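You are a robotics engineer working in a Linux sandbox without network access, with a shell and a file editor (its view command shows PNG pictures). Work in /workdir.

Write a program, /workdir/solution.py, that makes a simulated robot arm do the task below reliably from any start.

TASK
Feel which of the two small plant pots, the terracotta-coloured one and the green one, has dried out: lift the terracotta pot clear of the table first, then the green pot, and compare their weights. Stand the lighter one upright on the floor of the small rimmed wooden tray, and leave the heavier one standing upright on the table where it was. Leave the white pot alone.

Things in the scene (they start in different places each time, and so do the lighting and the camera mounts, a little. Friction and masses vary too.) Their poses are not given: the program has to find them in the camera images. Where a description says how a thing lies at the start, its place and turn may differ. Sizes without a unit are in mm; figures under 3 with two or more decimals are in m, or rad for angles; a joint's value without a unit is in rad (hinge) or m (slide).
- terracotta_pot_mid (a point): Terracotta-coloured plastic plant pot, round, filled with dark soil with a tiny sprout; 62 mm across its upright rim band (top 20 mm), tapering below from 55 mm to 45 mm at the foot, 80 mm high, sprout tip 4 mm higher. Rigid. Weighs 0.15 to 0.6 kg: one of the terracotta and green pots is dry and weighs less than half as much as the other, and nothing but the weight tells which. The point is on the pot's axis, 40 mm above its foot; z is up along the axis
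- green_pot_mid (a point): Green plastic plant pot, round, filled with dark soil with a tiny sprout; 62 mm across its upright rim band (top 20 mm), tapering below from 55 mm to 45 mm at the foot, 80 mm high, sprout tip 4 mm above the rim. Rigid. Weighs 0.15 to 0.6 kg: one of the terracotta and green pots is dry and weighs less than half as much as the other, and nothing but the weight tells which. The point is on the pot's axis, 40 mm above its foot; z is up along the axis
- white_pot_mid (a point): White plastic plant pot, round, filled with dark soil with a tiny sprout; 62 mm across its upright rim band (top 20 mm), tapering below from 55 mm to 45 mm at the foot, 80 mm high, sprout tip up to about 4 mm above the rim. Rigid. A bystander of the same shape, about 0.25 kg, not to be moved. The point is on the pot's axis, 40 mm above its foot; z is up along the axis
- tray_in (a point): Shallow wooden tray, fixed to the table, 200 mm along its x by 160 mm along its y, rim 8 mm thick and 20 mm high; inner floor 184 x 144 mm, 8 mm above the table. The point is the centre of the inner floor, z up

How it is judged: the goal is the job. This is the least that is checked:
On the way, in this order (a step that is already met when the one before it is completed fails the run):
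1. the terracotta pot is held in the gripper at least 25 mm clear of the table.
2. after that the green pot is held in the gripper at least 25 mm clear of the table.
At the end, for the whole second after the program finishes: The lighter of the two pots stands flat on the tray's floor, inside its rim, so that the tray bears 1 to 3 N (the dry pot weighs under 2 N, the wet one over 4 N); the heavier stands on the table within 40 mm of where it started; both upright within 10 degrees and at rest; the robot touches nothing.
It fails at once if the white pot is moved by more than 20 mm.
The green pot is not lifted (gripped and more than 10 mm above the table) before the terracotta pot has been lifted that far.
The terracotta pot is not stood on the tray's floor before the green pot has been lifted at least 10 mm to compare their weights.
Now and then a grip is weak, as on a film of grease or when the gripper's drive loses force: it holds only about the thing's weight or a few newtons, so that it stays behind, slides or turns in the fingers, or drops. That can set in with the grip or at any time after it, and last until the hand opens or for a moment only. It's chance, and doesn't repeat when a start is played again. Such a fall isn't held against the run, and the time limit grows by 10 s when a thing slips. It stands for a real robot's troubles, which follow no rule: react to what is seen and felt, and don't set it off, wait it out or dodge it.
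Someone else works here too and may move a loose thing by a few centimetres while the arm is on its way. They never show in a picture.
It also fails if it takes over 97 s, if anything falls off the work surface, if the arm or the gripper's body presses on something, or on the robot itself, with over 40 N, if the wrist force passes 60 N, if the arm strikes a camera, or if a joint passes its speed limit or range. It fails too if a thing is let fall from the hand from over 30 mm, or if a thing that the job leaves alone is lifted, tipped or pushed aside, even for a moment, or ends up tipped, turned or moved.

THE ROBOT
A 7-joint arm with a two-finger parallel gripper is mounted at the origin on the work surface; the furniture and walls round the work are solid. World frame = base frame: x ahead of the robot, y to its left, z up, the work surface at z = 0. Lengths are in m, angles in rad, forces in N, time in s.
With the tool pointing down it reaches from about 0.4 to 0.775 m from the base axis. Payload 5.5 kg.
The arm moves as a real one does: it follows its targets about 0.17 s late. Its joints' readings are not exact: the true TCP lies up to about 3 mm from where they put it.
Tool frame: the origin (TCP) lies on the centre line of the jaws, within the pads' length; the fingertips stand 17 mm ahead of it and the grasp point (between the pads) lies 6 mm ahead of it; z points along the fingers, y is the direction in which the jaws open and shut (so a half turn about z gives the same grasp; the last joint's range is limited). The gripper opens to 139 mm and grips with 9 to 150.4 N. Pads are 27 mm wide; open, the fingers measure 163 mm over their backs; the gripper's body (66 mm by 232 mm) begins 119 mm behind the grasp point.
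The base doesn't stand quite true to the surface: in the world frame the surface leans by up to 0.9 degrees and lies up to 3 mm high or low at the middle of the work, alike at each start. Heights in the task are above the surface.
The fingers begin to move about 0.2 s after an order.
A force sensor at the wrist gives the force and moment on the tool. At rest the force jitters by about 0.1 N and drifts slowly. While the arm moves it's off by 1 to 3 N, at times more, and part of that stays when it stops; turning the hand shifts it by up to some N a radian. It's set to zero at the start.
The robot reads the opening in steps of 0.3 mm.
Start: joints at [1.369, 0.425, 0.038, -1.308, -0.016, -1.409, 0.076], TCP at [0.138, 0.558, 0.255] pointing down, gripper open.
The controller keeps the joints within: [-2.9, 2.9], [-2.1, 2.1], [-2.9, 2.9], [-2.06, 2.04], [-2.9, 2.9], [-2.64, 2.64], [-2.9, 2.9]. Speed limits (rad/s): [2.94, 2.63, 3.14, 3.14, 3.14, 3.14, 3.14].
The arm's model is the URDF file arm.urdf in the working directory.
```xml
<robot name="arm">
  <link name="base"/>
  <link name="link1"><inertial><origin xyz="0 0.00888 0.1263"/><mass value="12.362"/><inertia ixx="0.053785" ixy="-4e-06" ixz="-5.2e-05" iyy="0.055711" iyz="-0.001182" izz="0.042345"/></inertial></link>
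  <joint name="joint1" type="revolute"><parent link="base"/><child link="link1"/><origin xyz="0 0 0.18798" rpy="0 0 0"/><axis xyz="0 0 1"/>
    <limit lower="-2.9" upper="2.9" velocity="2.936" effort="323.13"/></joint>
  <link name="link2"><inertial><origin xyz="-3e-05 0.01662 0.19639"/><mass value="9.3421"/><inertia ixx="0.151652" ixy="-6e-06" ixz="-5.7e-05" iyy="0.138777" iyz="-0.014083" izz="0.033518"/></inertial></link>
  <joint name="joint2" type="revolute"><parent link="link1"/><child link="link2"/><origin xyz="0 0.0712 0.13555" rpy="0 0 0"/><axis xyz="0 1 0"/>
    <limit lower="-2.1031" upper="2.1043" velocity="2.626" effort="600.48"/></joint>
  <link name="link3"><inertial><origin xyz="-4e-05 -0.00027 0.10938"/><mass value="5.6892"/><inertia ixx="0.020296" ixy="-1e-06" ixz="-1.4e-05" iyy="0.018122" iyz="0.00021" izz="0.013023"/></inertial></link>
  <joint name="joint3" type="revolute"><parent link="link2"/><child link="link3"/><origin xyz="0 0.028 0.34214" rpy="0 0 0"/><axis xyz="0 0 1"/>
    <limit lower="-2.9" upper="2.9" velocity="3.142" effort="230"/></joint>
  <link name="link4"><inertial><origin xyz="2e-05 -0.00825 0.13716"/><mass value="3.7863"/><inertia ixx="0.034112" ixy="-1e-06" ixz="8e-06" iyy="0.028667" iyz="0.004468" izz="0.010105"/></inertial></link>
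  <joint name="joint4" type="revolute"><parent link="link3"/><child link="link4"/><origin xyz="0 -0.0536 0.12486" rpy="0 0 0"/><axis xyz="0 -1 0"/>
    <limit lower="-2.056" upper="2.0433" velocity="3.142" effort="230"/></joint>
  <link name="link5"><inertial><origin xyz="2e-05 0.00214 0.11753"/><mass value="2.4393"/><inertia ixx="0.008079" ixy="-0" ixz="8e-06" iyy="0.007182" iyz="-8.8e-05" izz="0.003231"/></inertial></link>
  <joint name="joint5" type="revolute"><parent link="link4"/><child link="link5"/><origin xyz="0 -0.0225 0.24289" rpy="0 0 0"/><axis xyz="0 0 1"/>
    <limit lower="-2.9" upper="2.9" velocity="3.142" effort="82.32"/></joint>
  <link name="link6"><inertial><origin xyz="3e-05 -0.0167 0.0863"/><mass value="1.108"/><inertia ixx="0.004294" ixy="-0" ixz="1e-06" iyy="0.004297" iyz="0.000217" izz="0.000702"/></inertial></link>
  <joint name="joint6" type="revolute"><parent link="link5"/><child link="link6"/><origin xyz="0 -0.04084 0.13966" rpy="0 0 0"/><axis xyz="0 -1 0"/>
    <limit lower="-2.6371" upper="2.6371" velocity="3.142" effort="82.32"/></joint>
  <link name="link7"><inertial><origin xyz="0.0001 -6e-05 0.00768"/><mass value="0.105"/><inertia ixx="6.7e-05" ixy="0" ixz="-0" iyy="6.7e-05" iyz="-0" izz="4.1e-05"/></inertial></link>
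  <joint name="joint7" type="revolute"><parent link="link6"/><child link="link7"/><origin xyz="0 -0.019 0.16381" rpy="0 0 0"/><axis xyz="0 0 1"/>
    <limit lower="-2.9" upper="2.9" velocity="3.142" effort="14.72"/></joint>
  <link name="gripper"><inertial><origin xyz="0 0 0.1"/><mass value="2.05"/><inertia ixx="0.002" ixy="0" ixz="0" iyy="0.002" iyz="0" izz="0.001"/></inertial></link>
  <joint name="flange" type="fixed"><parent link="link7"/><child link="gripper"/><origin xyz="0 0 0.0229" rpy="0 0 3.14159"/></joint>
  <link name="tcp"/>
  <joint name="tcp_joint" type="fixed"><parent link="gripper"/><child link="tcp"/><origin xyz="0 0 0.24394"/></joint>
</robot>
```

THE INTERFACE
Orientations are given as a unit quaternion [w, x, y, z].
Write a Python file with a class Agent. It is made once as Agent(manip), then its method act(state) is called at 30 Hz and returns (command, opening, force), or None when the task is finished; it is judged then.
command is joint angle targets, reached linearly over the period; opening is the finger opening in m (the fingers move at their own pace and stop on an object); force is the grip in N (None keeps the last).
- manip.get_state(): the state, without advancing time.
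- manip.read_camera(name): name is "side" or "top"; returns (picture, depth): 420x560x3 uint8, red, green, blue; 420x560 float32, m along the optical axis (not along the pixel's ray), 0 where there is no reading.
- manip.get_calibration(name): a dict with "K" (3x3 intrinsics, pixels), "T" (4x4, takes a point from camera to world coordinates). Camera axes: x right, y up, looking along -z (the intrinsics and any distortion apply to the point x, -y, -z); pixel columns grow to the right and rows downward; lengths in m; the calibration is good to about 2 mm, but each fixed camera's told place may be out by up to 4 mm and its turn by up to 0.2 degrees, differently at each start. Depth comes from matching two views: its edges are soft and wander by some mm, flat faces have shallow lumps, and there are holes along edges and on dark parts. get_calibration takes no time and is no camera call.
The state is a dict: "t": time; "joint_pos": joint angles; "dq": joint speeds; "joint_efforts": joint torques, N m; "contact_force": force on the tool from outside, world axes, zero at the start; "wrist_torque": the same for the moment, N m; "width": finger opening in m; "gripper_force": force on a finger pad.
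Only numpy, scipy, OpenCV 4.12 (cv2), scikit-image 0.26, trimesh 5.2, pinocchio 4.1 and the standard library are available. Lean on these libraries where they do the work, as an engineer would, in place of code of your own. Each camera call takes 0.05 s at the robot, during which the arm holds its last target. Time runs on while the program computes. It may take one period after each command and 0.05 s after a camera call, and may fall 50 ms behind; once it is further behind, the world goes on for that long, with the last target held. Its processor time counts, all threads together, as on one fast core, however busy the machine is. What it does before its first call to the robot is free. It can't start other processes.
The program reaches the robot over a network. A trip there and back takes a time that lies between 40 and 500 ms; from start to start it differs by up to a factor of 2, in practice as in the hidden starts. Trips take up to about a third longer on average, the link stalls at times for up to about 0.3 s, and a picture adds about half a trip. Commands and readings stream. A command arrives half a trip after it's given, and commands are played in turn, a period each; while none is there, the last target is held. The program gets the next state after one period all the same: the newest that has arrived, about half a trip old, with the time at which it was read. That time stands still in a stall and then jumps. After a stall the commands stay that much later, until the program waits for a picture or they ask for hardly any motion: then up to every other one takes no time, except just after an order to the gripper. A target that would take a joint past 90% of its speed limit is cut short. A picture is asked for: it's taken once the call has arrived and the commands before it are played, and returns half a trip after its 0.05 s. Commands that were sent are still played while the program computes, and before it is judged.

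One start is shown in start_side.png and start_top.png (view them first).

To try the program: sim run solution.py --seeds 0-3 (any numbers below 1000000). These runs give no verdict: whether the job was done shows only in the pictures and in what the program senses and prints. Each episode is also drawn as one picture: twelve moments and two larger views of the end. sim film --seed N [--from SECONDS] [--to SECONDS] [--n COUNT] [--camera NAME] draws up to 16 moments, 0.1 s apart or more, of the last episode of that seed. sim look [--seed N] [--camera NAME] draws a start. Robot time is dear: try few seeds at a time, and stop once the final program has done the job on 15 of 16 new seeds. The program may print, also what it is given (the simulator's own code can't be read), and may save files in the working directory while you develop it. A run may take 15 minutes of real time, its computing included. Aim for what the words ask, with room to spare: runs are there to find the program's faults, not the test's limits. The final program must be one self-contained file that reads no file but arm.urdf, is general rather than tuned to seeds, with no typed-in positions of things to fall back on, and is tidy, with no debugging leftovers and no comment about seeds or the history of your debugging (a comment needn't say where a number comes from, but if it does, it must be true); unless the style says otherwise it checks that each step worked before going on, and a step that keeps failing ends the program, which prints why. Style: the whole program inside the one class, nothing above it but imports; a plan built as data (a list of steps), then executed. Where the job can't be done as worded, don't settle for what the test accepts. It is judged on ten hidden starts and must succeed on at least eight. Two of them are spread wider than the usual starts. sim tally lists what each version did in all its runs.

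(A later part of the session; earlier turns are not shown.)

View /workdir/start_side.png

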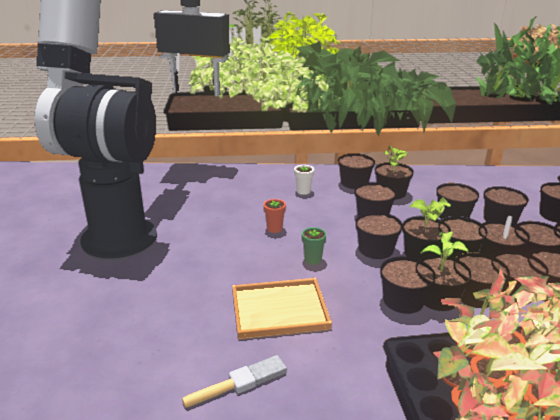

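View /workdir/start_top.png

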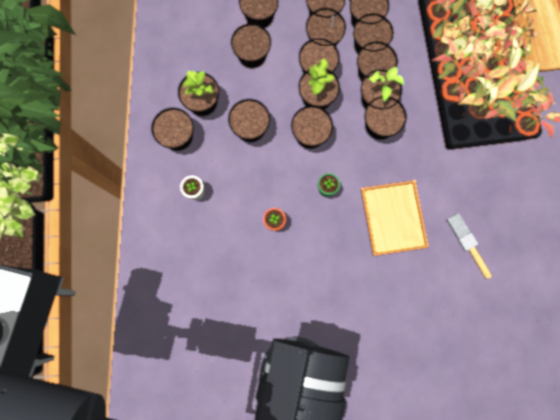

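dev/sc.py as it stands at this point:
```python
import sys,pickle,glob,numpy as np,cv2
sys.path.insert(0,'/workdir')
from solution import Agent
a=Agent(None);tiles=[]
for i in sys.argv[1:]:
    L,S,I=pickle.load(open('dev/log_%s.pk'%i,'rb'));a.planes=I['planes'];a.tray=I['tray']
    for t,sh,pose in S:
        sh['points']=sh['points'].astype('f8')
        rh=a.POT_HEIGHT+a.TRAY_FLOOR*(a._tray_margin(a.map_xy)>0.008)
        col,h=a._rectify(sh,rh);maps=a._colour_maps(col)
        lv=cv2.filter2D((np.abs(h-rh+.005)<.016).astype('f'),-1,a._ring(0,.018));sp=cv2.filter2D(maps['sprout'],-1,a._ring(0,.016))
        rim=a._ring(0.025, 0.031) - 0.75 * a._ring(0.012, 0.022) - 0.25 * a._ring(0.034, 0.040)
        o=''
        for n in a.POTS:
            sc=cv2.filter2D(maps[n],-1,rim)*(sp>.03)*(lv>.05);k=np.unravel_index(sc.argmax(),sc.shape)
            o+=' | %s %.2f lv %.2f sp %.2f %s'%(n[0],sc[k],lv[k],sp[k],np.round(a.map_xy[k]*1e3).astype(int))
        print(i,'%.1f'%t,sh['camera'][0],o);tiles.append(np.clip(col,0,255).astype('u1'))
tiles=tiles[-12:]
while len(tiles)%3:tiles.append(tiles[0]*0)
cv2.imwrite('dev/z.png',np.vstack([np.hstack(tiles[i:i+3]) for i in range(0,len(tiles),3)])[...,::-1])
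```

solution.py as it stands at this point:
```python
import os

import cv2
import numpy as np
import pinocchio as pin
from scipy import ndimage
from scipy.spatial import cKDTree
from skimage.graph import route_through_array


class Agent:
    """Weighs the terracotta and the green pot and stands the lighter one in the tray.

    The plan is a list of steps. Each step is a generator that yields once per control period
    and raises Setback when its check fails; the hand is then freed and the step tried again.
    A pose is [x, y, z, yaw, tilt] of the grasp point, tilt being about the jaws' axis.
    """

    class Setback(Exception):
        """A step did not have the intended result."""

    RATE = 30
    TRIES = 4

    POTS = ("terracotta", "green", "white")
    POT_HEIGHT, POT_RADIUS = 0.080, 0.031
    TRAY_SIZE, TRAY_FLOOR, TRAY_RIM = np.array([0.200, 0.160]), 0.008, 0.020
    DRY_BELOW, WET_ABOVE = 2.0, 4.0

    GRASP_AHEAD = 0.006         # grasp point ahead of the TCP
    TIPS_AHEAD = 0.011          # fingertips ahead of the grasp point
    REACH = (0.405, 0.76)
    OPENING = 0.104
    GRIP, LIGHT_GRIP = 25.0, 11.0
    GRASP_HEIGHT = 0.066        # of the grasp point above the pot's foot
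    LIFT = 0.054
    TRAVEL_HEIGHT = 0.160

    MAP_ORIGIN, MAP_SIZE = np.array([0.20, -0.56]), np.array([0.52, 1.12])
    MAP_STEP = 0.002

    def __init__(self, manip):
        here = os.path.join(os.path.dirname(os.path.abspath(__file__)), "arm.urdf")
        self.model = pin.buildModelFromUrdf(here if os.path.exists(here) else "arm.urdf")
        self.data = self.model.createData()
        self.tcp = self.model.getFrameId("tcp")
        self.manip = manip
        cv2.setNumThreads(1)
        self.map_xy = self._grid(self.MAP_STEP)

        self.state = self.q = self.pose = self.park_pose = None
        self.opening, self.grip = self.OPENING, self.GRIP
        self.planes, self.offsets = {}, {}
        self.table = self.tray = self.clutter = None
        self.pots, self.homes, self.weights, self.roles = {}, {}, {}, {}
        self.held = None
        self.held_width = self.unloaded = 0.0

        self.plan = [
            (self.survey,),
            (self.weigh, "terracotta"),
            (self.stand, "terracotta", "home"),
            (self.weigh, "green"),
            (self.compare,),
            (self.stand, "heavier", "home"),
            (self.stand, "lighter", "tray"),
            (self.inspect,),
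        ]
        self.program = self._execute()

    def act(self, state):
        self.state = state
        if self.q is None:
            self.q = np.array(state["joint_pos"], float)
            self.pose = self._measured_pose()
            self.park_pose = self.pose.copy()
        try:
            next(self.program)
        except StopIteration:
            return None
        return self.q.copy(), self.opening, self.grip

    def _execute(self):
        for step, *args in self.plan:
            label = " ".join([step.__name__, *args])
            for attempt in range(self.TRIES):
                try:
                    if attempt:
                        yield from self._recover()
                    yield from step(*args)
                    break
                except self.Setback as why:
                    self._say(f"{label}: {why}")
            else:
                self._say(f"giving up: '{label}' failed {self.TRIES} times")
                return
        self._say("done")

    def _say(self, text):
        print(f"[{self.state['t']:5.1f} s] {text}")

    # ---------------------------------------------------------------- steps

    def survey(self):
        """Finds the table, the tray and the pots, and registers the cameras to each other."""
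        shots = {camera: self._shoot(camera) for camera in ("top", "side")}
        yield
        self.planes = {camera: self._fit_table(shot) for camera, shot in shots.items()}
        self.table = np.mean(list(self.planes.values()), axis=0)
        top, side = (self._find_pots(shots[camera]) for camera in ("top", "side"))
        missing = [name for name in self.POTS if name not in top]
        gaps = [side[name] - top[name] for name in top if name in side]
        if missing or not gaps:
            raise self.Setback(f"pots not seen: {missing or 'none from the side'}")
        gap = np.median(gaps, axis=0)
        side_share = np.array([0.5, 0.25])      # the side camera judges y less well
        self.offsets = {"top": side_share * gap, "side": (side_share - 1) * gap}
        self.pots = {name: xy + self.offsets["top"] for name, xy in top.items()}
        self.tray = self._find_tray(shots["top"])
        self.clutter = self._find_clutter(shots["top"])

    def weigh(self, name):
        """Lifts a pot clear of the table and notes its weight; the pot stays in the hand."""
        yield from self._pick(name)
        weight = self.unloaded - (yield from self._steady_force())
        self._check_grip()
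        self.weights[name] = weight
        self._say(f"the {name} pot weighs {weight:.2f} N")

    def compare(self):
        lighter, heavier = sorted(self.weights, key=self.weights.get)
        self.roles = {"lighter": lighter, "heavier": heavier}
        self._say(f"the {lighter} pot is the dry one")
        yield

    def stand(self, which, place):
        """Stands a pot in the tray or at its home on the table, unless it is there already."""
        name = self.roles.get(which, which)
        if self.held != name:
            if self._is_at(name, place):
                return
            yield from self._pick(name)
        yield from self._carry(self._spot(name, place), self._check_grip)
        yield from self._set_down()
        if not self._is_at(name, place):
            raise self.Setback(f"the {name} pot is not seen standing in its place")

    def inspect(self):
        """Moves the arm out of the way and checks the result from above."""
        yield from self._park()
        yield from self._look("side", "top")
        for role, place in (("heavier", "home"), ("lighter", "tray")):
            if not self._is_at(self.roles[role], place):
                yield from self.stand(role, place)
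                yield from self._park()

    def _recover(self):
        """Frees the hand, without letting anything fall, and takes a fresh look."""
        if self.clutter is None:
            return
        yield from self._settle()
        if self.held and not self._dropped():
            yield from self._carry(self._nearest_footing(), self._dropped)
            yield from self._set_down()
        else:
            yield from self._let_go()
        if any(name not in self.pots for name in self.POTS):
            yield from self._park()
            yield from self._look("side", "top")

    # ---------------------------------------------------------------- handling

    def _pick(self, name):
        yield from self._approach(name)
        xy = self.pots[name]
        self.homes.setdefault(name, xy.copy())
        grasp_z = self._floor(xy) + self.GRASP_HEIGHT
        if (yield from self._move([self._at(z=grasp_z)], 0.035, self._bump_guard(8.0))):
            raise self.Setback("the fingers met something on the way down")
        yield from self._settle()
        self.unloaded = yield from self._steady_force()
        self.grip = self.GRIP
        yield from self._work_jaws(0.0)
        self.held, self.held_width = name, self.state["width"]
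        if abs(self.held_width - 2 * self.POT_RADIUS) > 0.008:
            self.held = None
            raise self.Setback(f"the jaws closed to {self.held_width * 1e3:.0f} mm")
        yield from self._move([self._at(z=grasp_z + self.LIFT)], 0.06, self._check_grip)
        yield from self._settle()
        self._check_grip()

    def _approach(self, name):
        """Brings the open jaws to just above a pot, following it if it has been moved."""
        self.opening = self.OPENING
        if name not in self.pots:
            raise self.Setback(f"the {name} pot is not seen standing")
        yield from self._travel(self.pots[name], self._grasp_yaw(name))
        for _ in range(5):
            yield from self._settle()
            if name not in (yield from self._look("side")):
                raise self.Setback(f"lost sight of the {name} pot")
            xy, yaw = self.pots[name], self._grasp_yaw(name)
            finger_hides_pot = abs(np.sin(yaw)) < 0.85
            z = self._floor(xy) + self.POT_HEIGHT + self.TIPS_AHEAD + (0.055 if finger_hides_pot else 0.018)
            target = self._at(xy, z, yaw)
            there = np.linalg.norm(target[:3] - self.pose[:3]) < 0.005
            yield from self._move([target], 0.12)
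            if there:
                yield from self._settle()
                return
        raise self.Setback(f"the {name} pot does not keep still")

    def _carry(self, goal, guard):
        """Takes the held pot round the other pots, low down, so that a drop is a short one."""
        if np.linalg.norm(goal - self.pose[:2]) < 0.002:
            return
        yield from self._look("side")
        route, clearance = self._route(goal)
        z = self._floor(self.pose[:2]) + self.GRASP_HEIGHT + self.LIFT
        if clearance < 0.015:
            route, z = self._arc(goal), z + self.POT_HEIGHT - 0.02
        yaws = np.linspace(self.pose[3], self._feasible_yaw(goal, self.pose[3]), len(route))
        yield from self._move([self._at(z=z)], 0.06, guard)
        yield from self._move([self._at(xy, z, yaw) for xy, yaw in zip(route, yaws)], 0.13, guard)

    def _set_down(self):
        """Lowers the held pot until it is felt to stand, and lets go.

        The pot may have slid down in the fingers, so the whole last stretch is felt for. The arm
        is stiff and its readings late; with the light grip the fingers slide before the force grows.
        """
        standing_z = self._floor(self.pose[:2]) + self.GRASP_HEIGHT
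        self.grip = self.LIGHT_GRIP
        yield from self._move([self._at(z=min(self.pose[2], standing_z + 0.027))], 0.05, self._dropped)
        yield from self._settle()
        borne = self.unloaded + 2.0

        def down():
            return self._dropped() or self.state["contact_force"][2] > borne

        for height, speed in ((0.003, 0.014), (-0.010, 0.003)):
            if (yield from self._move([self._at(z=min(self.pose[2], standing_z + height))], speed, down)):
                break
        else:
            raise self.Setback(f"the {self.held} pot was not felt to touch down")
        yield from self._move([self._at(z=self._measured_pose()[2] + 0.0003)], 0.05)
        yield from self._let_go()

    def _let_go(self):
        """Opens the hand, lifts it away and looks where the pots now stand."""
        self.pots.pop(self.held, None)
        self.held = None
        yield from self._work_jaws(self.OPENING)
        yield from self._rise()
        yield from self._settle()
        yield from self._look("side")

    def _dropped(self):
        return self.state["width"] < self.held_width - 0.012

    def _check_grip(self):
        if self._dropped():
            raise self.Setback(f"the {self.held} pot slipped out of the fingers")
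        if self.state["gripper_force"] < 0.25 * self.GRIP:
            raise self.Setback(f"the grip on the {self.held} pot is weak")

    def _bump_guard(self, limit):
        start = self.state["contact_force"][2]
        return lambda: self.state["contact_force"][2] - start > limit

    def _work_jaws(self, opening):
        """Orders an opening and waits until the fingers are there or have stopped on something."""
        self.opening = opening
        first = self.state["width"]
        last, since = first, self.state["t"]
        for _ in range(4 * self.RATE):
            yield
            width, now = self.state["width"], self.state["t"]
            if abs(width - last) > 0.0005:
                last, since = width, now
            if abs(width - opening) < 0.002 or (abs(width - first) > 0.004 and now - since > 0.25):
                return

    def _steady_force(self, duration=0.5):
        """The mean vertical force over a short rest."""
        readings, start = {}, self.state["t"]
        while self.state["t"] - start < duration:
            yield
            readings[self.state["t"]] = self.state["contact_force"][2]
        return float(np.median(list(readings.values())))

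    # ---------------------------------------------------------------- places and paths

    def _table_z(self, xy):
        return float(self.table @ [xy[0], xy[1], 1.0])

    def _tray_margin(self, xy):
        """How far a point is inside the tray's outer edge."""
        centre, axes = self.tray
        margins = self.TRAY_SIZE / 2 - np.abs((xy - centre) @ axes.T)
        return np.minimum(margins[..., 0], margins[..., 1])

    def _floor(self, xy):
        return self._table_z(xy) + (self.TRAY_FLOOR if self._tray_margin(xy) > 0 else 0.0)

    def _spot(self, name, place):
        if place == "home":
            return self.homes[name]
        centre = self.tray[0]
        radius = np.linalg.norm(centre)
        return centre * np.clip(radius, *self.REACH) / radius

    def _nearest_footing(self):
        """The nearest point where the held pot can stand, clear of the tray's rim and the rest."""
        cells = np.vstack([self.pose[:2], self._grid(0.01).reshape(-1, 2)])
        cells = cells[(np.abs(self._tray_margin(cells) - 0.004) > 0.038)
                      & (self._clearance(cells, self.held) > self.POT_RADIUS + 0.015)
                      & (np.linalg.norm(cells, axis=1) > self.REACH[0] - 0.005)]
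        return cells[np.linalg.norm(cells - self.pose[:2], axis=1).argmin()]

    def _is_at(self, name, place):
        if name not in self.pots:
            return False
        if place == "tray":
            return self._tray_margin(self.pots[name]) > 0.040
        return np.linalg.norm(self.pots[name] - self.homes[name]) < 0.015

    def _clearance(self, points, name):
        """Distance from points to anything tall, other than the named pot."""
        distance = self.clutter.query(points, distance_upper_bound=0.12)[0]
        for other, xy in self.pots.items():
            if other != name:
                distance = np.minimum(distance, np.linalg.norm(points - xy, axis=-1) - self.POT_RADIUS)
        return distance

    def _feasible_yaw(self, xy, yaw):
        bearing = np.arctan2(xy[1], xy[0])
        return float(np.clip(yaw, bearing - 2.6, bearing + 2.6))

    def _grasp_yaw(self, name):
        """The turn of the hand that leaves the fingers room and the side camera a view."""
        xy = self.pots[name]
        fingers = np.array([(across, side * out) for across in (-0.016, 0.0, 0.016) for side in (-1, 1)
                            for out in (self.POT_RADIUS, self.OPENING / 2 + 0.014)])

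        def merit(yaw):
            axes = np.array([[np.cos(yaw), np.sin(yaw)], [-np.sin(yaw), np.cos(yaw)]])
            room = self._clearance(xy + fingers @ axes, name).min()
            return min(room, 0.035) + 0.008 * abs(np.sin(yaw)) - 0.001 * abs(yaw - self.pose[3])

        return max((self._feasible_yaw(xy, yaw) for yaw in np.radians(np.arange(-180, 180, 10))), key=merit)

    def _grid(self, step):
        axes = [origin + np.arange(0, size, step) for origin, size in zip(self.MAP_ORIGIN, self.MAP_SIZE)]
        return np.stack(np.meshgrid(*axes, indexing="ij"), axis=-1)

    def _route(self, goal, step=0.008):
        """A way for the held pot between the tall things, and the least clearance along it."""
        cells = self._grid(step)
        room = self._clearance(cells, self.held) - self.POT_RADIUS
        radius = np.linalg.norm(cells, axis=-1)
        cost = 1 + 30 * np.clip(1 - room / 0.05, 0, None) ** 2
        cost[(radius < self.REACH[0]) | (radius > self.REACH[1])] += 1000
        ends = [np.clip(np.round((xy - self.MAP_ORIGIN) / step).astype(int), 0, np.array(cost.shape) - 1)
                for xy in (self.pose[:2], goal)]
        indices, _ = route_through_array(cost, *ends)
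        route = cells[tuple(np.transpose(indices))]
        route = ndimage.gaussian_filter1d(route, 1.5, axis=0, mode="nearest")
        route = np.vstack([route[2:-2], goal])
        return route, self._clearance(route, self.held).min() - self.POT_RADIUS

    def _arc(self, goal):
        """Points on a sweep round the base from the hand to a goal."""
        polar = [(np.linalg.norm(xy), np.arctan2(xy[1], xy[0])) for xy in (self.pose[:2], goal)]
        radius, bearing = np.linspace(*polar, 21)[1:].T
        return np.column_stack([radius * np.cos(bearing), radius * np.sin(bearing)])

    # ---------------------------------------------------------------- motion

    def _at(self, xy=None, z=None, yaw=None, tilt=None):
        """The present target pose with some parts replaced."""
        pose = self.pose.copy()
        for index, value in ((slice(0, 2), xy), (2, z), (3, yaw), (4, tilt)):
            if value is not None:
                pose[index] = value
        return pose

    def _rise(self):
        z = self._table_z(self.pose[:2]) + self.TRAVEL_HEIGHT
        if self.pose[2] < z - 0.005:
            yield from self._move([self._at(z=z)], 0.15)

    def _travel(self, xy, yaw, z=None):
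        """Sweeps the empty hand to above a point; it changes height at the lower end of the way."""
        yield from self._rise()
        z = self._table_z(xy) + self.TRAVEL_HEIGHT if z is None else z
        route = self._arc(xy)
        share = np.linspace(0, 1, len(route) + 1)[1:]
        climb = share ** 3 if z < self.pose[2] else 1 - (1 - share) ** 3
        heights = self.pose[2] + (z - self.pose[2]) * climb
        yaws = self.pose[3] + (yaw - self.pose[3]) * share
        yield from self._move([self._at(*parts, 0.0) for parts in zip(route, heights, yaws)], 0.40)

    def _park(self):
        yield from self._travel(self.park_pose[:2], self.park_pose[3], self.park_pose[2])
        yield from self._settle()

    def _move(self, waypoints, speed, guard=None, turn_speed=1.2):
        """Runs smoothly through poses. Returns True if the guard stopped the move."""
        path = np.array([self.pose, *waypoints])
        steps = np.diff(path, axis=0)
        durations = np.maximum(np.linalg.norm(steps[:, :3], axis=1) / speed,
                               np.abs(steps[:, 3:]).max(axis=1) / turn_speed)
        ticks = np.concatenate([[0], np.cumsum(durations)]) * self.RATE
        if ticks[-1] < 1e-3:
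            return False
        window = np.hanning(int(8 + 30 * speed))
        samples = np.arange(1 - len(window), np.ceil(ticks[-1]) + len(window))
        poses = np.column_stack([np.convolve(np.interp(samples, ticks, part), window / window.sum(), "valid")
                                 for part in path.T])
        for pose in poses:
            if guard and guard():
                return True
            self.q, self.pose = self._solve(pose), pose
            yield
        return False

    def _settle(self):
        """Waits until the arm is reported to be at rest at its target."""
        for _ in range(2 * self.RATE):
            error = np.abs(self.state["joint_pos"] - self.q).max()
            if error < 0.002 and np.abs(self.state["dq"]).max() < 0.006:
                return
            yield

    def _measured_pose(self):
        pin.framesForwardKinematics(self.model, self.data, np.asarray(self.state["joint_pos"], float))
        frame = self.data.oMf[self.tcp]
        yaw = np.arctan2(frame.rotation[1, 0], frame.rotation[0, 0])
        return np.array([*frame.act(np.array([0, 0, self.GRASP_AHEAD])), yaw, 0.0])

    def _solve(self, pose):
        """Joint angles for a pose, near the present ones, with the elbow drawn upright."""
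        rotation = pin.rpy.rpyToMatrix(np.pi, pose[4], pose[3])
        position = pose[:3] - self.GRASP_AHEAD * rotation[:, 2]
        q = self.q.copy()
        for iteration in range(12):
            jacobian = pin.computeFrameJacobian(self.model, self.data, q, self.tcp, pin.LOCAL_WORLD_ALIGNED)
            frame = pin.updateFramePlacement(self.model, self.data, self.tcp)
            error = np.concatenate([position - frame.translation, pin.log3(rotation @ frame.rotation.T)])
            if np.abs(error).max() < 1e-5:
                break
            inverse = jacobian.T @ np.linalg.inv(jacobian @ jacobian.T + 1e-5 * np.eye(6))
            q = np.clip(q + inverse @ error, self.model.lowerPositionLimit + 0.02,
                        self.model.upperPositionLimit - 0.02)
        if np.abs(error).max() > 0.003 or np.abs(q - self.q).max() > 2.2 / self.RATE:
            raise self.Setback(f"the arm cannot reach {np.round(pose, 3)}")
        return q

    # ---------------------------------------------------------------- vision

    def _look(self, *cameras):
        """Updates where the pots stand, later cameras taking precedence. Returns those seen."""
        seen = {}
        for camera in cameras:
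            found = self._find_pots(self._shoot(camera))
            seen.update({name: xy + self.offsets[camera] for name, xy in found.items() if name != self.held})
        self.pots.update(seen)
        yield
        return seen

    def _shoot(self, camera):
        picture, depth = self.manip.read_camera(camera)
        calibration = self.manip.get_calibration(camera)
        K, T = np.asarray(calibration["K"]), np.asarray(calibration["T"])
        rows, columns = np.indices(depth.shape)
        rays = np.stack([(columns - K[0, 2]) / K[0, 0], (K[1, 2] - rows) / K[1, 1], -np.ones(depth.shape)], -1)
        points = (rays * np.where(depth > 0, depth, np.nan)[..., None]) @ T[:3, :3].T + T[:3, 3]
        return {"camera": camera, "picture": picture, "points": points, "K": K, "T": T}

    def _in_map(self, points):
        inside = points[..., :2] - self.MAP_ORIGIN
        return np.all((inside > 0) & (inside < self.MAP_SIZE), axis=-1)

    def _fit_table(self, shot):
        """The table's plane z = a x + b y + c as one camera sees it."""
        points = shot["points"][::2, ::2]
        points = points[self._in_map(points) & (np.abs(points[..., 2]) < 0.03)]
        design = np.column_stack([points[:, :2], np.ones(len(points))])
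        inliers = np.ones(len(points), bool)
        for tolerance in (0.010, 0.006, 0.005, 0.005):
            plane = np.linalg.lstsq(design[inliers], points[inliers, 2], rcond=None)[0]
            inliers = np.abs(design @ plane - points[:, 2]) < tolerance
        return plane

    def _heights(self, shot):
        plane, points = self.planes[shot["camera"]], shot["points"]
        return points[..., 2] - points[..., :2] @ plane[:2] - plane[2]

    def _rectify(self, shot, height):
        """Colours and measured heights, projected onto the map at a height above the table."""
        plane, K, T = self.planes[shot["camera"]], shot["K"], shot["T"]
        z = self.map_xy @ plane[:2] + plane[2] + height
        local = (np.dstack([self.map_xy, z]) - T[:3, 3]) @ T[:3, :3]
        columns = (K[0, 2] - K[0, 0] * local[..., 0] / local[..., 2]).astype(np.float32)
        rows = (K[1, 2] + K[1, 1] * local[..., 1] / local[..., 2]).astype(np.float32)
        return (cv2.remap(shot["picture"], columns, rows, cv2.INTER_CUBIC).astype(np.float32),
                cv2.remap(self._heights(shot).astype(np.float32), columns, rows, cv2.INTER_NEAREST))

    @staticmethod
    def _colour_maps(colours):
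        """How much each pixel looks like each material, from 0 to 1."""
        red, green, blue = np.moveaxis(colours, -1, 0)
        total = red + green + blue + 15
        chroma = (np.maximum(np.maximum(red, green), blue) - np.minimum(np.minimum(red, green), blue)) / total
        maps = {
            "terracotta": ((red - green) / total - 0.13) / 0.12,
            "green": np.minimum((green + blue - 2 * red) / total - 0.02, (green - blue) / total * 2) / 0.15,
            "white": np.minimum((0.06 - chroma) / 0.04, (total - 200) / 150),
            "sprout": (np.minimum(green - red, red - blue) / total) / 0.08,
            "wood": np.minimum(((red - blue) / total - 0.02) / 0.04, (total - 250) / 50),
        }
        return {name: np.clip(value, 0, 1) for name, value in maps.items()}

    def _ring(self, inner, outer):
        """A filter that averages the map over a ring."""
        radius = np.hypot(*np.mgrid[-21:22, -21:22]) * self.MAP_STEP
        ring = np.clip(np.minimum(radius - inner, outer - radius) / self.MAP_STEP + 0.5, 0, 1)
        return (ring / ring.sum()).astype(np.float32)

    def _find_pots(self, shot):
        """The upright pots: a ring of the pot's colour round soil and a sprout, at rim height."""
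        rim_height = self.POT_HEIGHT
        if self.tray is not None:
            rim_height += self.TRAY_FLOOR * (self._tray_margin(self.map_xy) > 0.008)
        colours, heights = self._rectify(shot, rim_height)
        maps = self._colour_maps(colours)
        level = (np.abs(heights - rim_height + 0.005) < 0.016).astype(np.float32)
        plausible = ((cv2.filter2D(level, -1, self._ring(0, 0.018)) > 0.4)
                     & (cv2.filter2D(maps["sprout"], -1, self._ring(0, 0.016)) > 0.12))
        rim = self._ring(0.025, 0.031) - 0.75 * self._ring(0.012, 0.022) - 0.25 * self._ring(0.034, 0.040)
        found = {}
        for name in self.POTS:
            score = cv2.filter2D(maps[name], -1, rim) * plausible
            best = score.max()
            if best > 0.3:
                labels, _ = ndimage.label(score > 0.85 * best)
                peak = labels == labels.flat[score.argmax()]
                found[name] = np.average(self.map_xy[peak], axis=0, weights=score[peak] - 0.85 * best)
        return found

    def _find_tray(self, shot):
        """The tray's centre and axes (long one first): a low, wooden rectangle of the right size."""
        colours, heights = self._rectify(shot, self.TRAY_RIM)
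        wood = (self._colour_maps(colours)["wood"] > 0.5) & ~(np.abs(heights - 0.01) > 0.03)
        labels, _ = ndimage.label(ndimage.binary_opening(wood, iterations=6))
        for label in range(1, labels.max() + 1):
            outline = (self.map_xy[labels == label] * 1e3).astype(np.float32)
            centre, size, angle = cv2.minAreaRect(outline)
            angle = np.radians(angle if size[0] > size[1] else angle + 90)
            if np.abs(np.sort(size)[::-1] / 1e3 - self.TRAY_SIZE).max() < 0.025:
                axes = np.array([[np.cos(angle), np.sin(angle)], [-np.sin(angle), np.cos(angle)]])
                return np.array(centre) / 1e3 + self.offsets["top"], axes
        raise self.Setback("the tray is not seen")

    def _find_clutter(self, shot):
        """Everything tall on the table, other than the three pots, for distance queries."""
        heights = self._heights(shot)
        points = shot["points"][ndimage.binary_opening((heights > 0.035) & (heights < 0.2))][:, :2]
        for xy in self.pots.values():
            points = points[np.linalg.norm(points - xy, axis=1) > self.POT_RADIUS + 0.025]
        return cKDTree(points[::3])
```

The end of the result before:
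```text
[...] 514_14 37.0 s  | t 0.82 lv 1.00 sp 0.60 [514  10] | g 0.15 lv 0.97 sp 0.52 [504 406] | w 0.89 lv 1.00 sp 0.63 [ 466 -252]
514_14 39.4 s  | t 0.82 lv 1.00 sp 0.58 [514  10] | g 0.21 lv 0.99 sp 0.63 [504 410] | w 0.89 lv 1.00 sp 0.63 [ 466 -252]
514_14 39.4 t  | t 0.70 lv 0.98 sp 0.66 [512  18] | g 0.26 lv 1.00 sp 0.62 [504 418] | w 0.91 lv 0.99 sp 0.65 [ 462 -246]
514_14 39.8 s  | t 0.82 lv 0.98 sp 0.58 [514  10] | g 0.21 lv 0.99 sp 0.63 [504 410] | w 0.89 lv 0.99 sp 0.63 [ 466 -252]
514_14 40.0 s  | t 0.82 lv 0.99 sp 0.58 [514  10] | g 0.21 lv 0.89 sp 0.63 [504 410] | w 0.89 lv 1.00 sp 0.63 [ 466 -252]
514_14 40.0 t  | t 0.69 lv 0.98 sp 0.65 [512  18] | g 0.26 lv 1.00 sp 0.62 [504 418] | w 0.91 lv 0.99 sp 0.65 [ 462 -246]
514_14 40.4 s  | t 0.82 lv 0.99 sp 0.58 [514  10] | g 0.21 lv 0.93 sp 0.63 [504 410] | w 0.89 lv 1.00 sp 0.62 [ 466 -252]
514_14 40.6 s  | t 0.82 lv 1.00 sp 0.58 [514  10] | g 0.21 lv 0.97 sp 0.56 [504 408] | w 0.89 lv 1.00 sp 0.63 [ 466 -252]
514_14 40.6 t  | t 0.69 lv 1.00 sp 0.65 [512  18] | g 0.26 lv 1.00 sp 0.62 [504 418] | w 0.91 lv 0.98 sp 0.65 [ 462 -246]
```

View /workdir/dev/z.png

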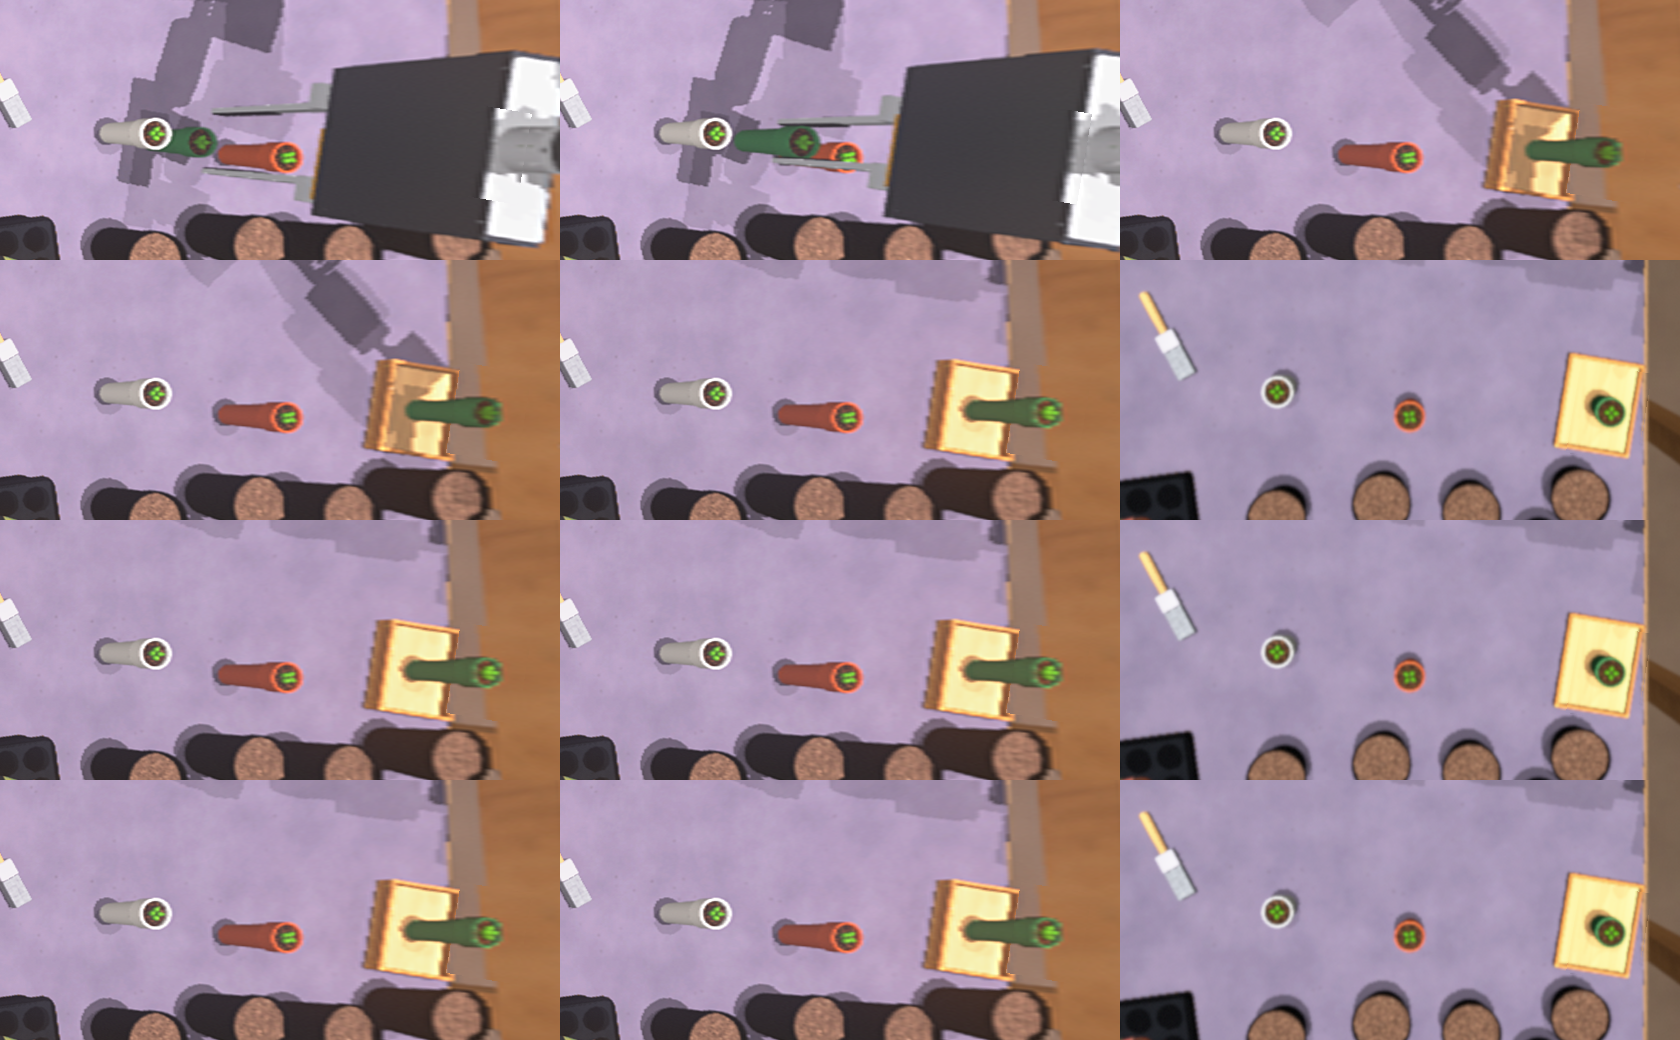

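```bash
cd /workdir; python - <<'E'
s=open('solution.py').read()
def rep(a,b,new):
    global s
    i=s.index(a);j=s.index(b,i);s=s[:i]+new+s[j:]
rep('            "green": np.min','            "white"','''            "green": np.minimum((green - red) / total + 0.01, 0.31 - (green - blue) / total) / 0.10,
''')
s=s.replace('''0.018)) > 0.4)''','''0.018)) > 0.5)''').replace('0.016)) > 0.12))','0.016)) > 0.35))')
rep('        found = {}\n        for name in self.POTS','                labels','''        scores = np.array([cv2.filter2D(maps[name], -1, rim) * plausible for name in self.POTS])
        scores[scores < ndimage.maximum_filter(scores.max(axis=0), 15) - 0.15] = 0
        found = {}
        for name, score in zip(self.POTS, scores):
            best = score.max()
            if best > 0.22:
''')
rep('    def weigh','    def stand','''    def weigh(self, name):
        """Lifts a pot clear of the table and notes its weight; the pot stays in the hand."""
        yield from self._pick(name)
        weight = self.unloaded - (yield from self._steady_force())
        self._check_grip()
        if not self.WEIGHTS[0] < weight < self.WEIGHTS[1]:
            raise self.Setback(f"{weight:.2f} N is not the weight of a pot")
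        self.weights[name] = weight
        self._say(f"the {name} pot weighs {weight:.2f} N")

    def compare(self):
        """Names the lighter and the heavier pot; if they felt alike, the next try weighs both again."""
        for name in ("terracotta", "green"):
            if name not in self.weights:
                if self.held:
                    yield from self.stand(self.held, "home")
                yield from self.weigh(name)
        lighter, heavier = sorted(self.weights, key=self.weights.get)
        if self.weights[heavier] - self.weights[lighter] < self.CLEAR_DIFFERENCE:
            self.weights = {}
            raise self.Setback("the two pots felt too much alike")
        self.roles = {"lighter": lighter, "heavier": heavier}
        self._say(f"the {lighter} pot is the dry one")

''')
s=s.replace("    DRY_BELOW, WET_ABOVE = 2.0, 4.0\n","    WEIGHTS = (0.6, 7.5)        # believable readings of a pot's weight\n    CLEAR_DIFFERENCE = 1.2\n")
open('solution.py','w').write(s)
E
sed -i 's/\*(sp>.03)\*(lv>.05)/*(sp>.35)*(lv>.5)/' dev/sc.py;  python dev/sc.py 526_162 514_14 445_30 459_-91 453_-28| cut -c1-140
```

```text
526_162 0.0 t  | t 0.71 lv 1.00 sp 0.61 [526 162] | g 0.91 lv 0.98 sp 0.65 [528  14] | w 0.83 lv 1.00 sp 0.62 [522 320]
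526_162 0.0 s  | t 0.67 lv 1.00 sp 0.61 [526 160] | g 0.82 lv 1.00 sp 0.68 [526  14] | w 0.79 lv 0.64 sp 0.74 [520 318]
526_162 2.9 s  | t 0.67 lv 0.99 sp 0.61 [526 160] | g 0.76 lv 1.00 sp 0.67 [526  12] | w 0.79 lv 0.95 sp 0.73 [520 318]
526_162 4.2 s  | t 0.67 lv 1.00 sp 0.61 [526 160] | g 0.76 lv 1.00 sp 0.67 [526  12] | w 0.79 lv 0.73 sp 0.73 [518 318]
526_162 15.2 s  | t 0.70 lv 1.00 sp 0.63 [528 160] | g 0.76 lv 0.99 sp 0.67 [526  12] | w 0.79 lv 0.87 sp 0.73 [520 318]
526_162 16.9 s  | t 0.69 lv 1.00 sp 0.63 [528 160] | g 0.83 lv 1.00 sp 0.68 [526  14] | w 0.79 lv 0.83 sp 0.73 [518 318]
526_162 18.4 s  | t 0.69 lv 1.00 sp 0.63 [528 160] | g 0.83 lv 1.00 sp 0.68 [526  14] | w 0.27 lv 1.00 sp 0.40 [522 178]
526_162 24.2 s  | t 0.01 lv 0.54 sp 0.49 [508 318] | g 0.12 lv 0.53 sp 0.45 [522 176] | w 0.71 lv 0.83 sp 0.73 [520 318]
526_162 33.8 s  | t 0.02 lv 0.98 sp 0.41 [ 512 -312] | g 0.85 lv 0.99 sp 0.63 [ 500 -316] | w 0.11 lv 0.99 sp 0.62 [ 500 -308]
526_162 38.0 s  | t 0.70 lv 1.00 sp 0.63 [528 160] | g 0.85 lv 1.00 sp 0.63 [ 500 -316] | w 0.79 lv 0.93 sp 0.73 [518 318]
526_162 38.0 t  | t 0.71 lv 1.00 sp 0.62 [530 162] | g 0.67 lv 0.99 sp 0.63 [ 500 -316] | w 0.83 lv 1.00 sp 0.62 [522 320]
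514_14 0.0 t  | t 0.70 lv 1.00 sp 0.64 [512  18] | g 0.91 lv 0.98 sp 0.63 [ 480 -152] | w 0.91 lv 1.00 sp 0.65 [ 462 -246]
514_14 0.0 s  | t 0.80 lv 0.98 sp 0.59 [516  10] | g 0.81 lv 0.99 sp 0.65 [ 484 -160] | w 0.88 lv 1.00 sp 0.64 [ 466 -252]
514_14 3.2 s  | t 0.67 lv 0.99 sp 0.55 [516  10] | g 0.82 lv 1.00 sp 0.66 [ 484 -160] | w 0.88 lv 0.98 sp 0.64 [ 466 -252]
514_14 4.8 s  | t 0.68 lv 1.00 sp 0.54 [516   8] | g 0.82 lv 1.00 sp 0.66 [ 484 -160] | w 0.88 lv 1.00 sp 0.64 [ 466 -252]
514_14 17.3 s  | t 0.70 lv 1.00 sp 0.54 [514  10] | g 0.82 lv 1.00 sp 0.66 [ 484 -160] | w 0.88 lv 0.99 sp 0.64 [ 466 -252]
514_14 19.0 s  | t 0.81 lv 0.99 sp 0.62 [514  10] | g 0.72 lv 1.00 sp 0.65 [ 484 -160] | w 0.88 lv 1.00 sp 0.65 [ 466 -252]
514_14 20.4 s  | t 0.79 lv 0.98 sp 0.63 [514  10] | g 0.73 lv 1.00 sp 0.66 [ 484 -160] | w 0.87 lv 1.00 sp 0.65 [ 466 -252]
514_14 26.1 s  | t 0.58 lv 0.51 sp 0.59 [514  12] | g 0.03 lv 0.85 sp 0.36 [ 470 -236] | w 0.87 lv 0.98 sp 0.65 [ 466 -252]
514_14 36.8 s  | t 0.82 lv 0.99 sp 0.60 [514  10] | g 0.53 lv 0.99 sp 0.52 [504 406] | w 0.89 lv 1.00 sp 0.63 [ 466 -252]
514_14 37.0 s  | t 0.82 lv 1.00 sp 0.60 [514  10] | g 0.53 lv 0.97 sp 0.52 [504 406] | w 0.89 lv 1.00 sp 0.63 [ 466 -252]
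514_14 39.4 s  | t 0.82 lv 1.00 sp 0.58 [514  10] | g 0.68 lv 1.00 sp 0.56 [504 408] | w 0.89 lv 1.00 sp 0.63 [ 466 -252]
514_14 39.4 t  | t 0.70 lv 0.98 sp 0.66 [512  18] | g 0.68 lv 1.00 sp 0.65 [504 420] | w 0.91 lv 0.99 sp 0.65 [ 462 -246]
514_14 39.8 s  | t 0.82 lv 0.98 sp 0.58 [514  10] | g 0.68 lv 1.00 sp 0.56 [504 408] | w 0.89 lv 0.99 sp 0.63 [ 466 -252]
514_14 40.0 s  | t 0.82 lv 0.99 sp 0.58 [514  10] | g 0.67 lv 0.92 sp 0.56 [504 408] | w 0.89 lv 1.00 sp 0.63 [ 466 -252]
514_14 40.0 t  | t 0.69 lv 0.98 sp 0.65 [512  18] | g 0.68 lv 0.99 sp 0.65 [504 420] | w 0.91 lv 0.99 sp 0.65 [ 462 -246]
514_14 40.4 s  | t 0.82 lv 0.99 sp 0.58 [514  10] | g 0.68 lv 0.96 sp 0.56 [504 408] | w 0.89 lv 1.00 sp 0.62 [ 466 -252]
514_14 40.6 s  | t 0.82 lv 1.00 sp 0.58 [514  10] | g 0.68 lv 0.97 sp 0.56 [504 408] | w 0.89 lv 1.00 sp 0.63 [ 466 -252]
514_14 40.6 t  | t 0.69 lv 1.00 sp 0.65 [512  18] | g 0.68 lv 1.00 sp 0.65 [504 420] | w 0.91 lv 0.98 sp 0.65 [ 462 -246]
445_30 0.0 t  | t 0.80 lv 0.99 sp 0.64 [442  34] | g 0.93 lv 1.00 sp 0.64 [394 218] | w 0.42 lv 1.00 sp 0.63 [ 466 -258]
445_30 0.0 s  | t 0.72 lv 0.99 sp 0.73 [448  22] | g 0.69 lv 1.00 sp 0.62 [400 202] | w 0.84 lv 0.99 sp 0.70 [ 470 -264]
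445_30 3.2 s  | t 0.70 lv 0.98 sp 0.69 [448  20] | g 0.39 lv 0.54 sp 0.59 [400 202] | w 0.84 lv 1.00 sp 0.70 [ 470 -264]
445_30 4.6 s  | t 0.70 lv 0.99 sp 0.69 [448  20] | g 0.39 lv 0.59 sp 0.57 [398 202] | w 0.84 lv 0.99 sp 0.70 [ 470 -264]
445_30 16.6 s  | t 0.68 lv 1.00 sp 0.70 [450  20] | g 0.38 lv 0.57 sp 0.59 [398 202] | w 0.84 lv 1.00 sp 0.70 [ 470 -264]
445_30 18.4 s  | t 0.68 lv 1.00 sp 0.74 [450  22] | g 0.60 lv 0.98 sp 0.56 [400 200] | w 0.84 lv 0.99 sp 0.70 [ 470 -264]
445_30 19.8 s  | t 0.69 lv 1.00 sp 0.74 [450  22] | g 0.54 lv 1.00 sp 0.56 [400 200] | w 0.84 lv 1.00 sp 0.71 [ 470 -264]
445_30 25.6 s  | t 0.69 lv 1.00 sp 0.74 [450  22] | g 0.04 lv 1.00 sp 0.70 [ 470 -264] | w 0.84 lv 1.00 sp 0.70 [ 470 -264]
445_30 33.3 s  | t 0.69 lv 0.99 sp 0.74 [450  22] | g 0.67 lv 1.00 sp 0.64 [426 352] | w 0.84 lv 0.98 sp 0.70 [ 470 -264]
445_30 35.5 s  | t 0.70 lv 1.00 sp 0.74 [450  22] | g 0.79 lv 0.99 sp 0.70 [426 354] | w 0.84 lv 1.00 sp 0.70 [ 470 -264]
445_30 35.5 t  | t 0.81 lv 1.00 sp 0.64 [444  34] | g 0.64 lv 1.00 sp 0.63 [420 368] | w 0.43 lv 1.00 sp 0.63 [ 466 -258]
459_-91 0.0 t  | t 0.45 lv 0.99 sp 0.58 [458 -90] | g 0.79 lv 1.00 sp 0.59 [528  52] | w 0.94 lv 1.00 sp 0.58 [ 460 -254]
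459_-91 0.0 s  | t 0.74 lv 0.99 sp 0.67 [460 -90] | g 0.80 lv 0.98 sp 0.71 [532  50] | w 0.89 lv 1.00 sp 0.69 [ 462 -252]
459_-91 3.8 s  | t 0.75 lv 0.99 sp 0.66 [460 -92] | g 0.05 lv 0.99 sp 0.69 [ 462 -252] | w 0.89 lv 0.99 sp 0.69 [ 462 -252]
459_-91 5.2 s  | t 0.77 lv 1.00 sp 0.67 [460 -92] | g 0.05 lv 1.00 sp 0.69 [ 462 -252] | w 0.89 lv 1.00 sp 0.69 [ 462 -252]
459_-91 17.9 s  | t 0.76 lv 0.99 sp 0.67 [466 -92] | g 0.05 lv 1.00 sp 0.69 [ 462 -252] | w 0.89 lv 1.00 sp 0.69 [ 462 -252]
459_-91 19.5 s  | t 0.78 lv 0.99 sp 0.67 [466 -90] | g 0.72 lv 0.99 sp 0.73 [532  50] | w 0.89 lv 0.99 sp 0.69 [ 462 -252]
459_-91 21.1 s  | t 0.77 lv 1.00 sp 0.67 [466 -90] | g 0.72 lv 0.99 sp 0.73 [532  50] | w 0.89 lv 1.00 sp 0.69 [ 462 -252]
459_-91 26.8 s  | t 0.78 lv 1.00 sp 0.67 [466 -90] | g 0.04 lv 1.00 sp 0.69 [ 462 -252] | w 0.89 lv 1.00 sp 0.69 [ 462 -252]
459_-91 35.9 s  | t 0.73 lv 0.91 sp 0.62 [466 -92] | g 0.68 lv 0.99 sp 0.69 [494 278] | w 0.89 lv 1.00 sp 0.70 [ 462 -252]
459_-91 38.4 s  | t 0.74 lv 1.00 sp 0.67 [466 -90] | g 0.77 lv 0.72 sp 0.72 [494 280] | w 0.89 lv 0.99 sp 0.69 [ 462 -252]
459_-91 38.4 t  | t 0.44 lv 1.00 sp 0.58 [462 -90] | g 0.56 lv 1.00 sp 0.53 [490 282] | w 0.94 lv 1.00 sp 0.58 [ 460 -254]
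453_-28 0.0 t  | t 0.51 lv 1.00 sp 0.59 [452 -26] | g 0.85 lv 1.00 sp 0.59 [518  38] | w 0.89 lv 1.00 sp 0.61 [476 308]
453_-28 0.0 s  | t 0.76 lv 1.00 sp 0.73 [454 -28] | g 0.82 lv 1.00 sp 0.68 [520  36] | w 0.75 lv 0.92 sp 0.71 [478 304]
453_-28 3.3 s  | t 0.73 lv 1.00 sp 0.70 [456 -30] | g 0.70 lv 1.00 sp 0.64 [520  32] | w 0.76 lv 0.97 sp 0.71 [478 304]
453_-28 4.7 s  | t 0.73 lv 1.00 sp 0.70 [456 -30] | g 0.03 lv 0.87 sp 0.36 [468 -20] | w 0.06 lv 0.85 sp 0.40 [466 -18]
453_-28 17.4 s  | t 0.71 lv 1.00 sp 0.70 [460 -32] | g 0.67 lv 1.00 sp 0.63 [520  32] | w 0.76 lv 0.99 sp 0.71 [478 304]
453_-28 18.9 s  | t 0.79 lv 1.00 sp 0.71 [460 -30] | g 0.69 lv 1.00 sp 0.63 [520  32] | w 0.22 lv 1.00 sp 0.79 [520  40]
453_-28 20.3 s  | t 0.79 lv 0.99 sp 0.71 [458 -30] | g 0.70 lv 0.99 sp 0.63 [520  32] | w 0.22 lv 0.97 sp 0.79 [520  40]
453_-28 33.1 s  | t 0.79 lv 1.00 sp 0.71 [458 -30] | g 0.68 lv 1.00 sp 0.65 [524  30] | w 0.23 lv 1.00 sp 0.78 [524  38]
453_-28 34.6 s  | t 0.71 lv 1.00 sp 0.70 [460 -32] | g 0.63 lv 0.99 sp 0.65 [524  30] | w 0.76 lv 0.98 sp 0.71 [478 304]
453_-28 36.0 s  | t 0.71 lv 0.99 sp 0.70 [460 -32] | g 0.07 lv 0.88 sp 0.36 [472 -22] | w 0.03 lv 0.85 sp 0.37 [470 -18]
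453_-28 41.3 s  | t 0.01 lv 0.79 sp 0.52 [524  48] | g 0.45 lv 0.86 sp 0.64 [524  30] | w 0.29 lv 0.94 sp 0.74 [528  38]
453_-28 48.6 s  | t 0.79 lv 1.00 sp 0.64 [ 514 -214] | g 0.82 lv 1.00 sp 0.65 [524  32] | w 0.16 lv 1.00 sp 0.74 [524  42]
453_-28 52.3 s  | t 0.79 lv 1.00 sp 0.66 [ 514 -212] | g 0.82 lv 0.99 sp 0.65 [524  32] | w 0.75 lv 1.00 sp 0.71 [478 304]
453_-28 52.3 t  | t 0.51 lv 1.00 sp 0.61 [ 510 -210] | g 0.83 lv 1.00 sp 0.59 [522  36] | w 0.89 lv 1.00 sp 0.61 [476 308]
```

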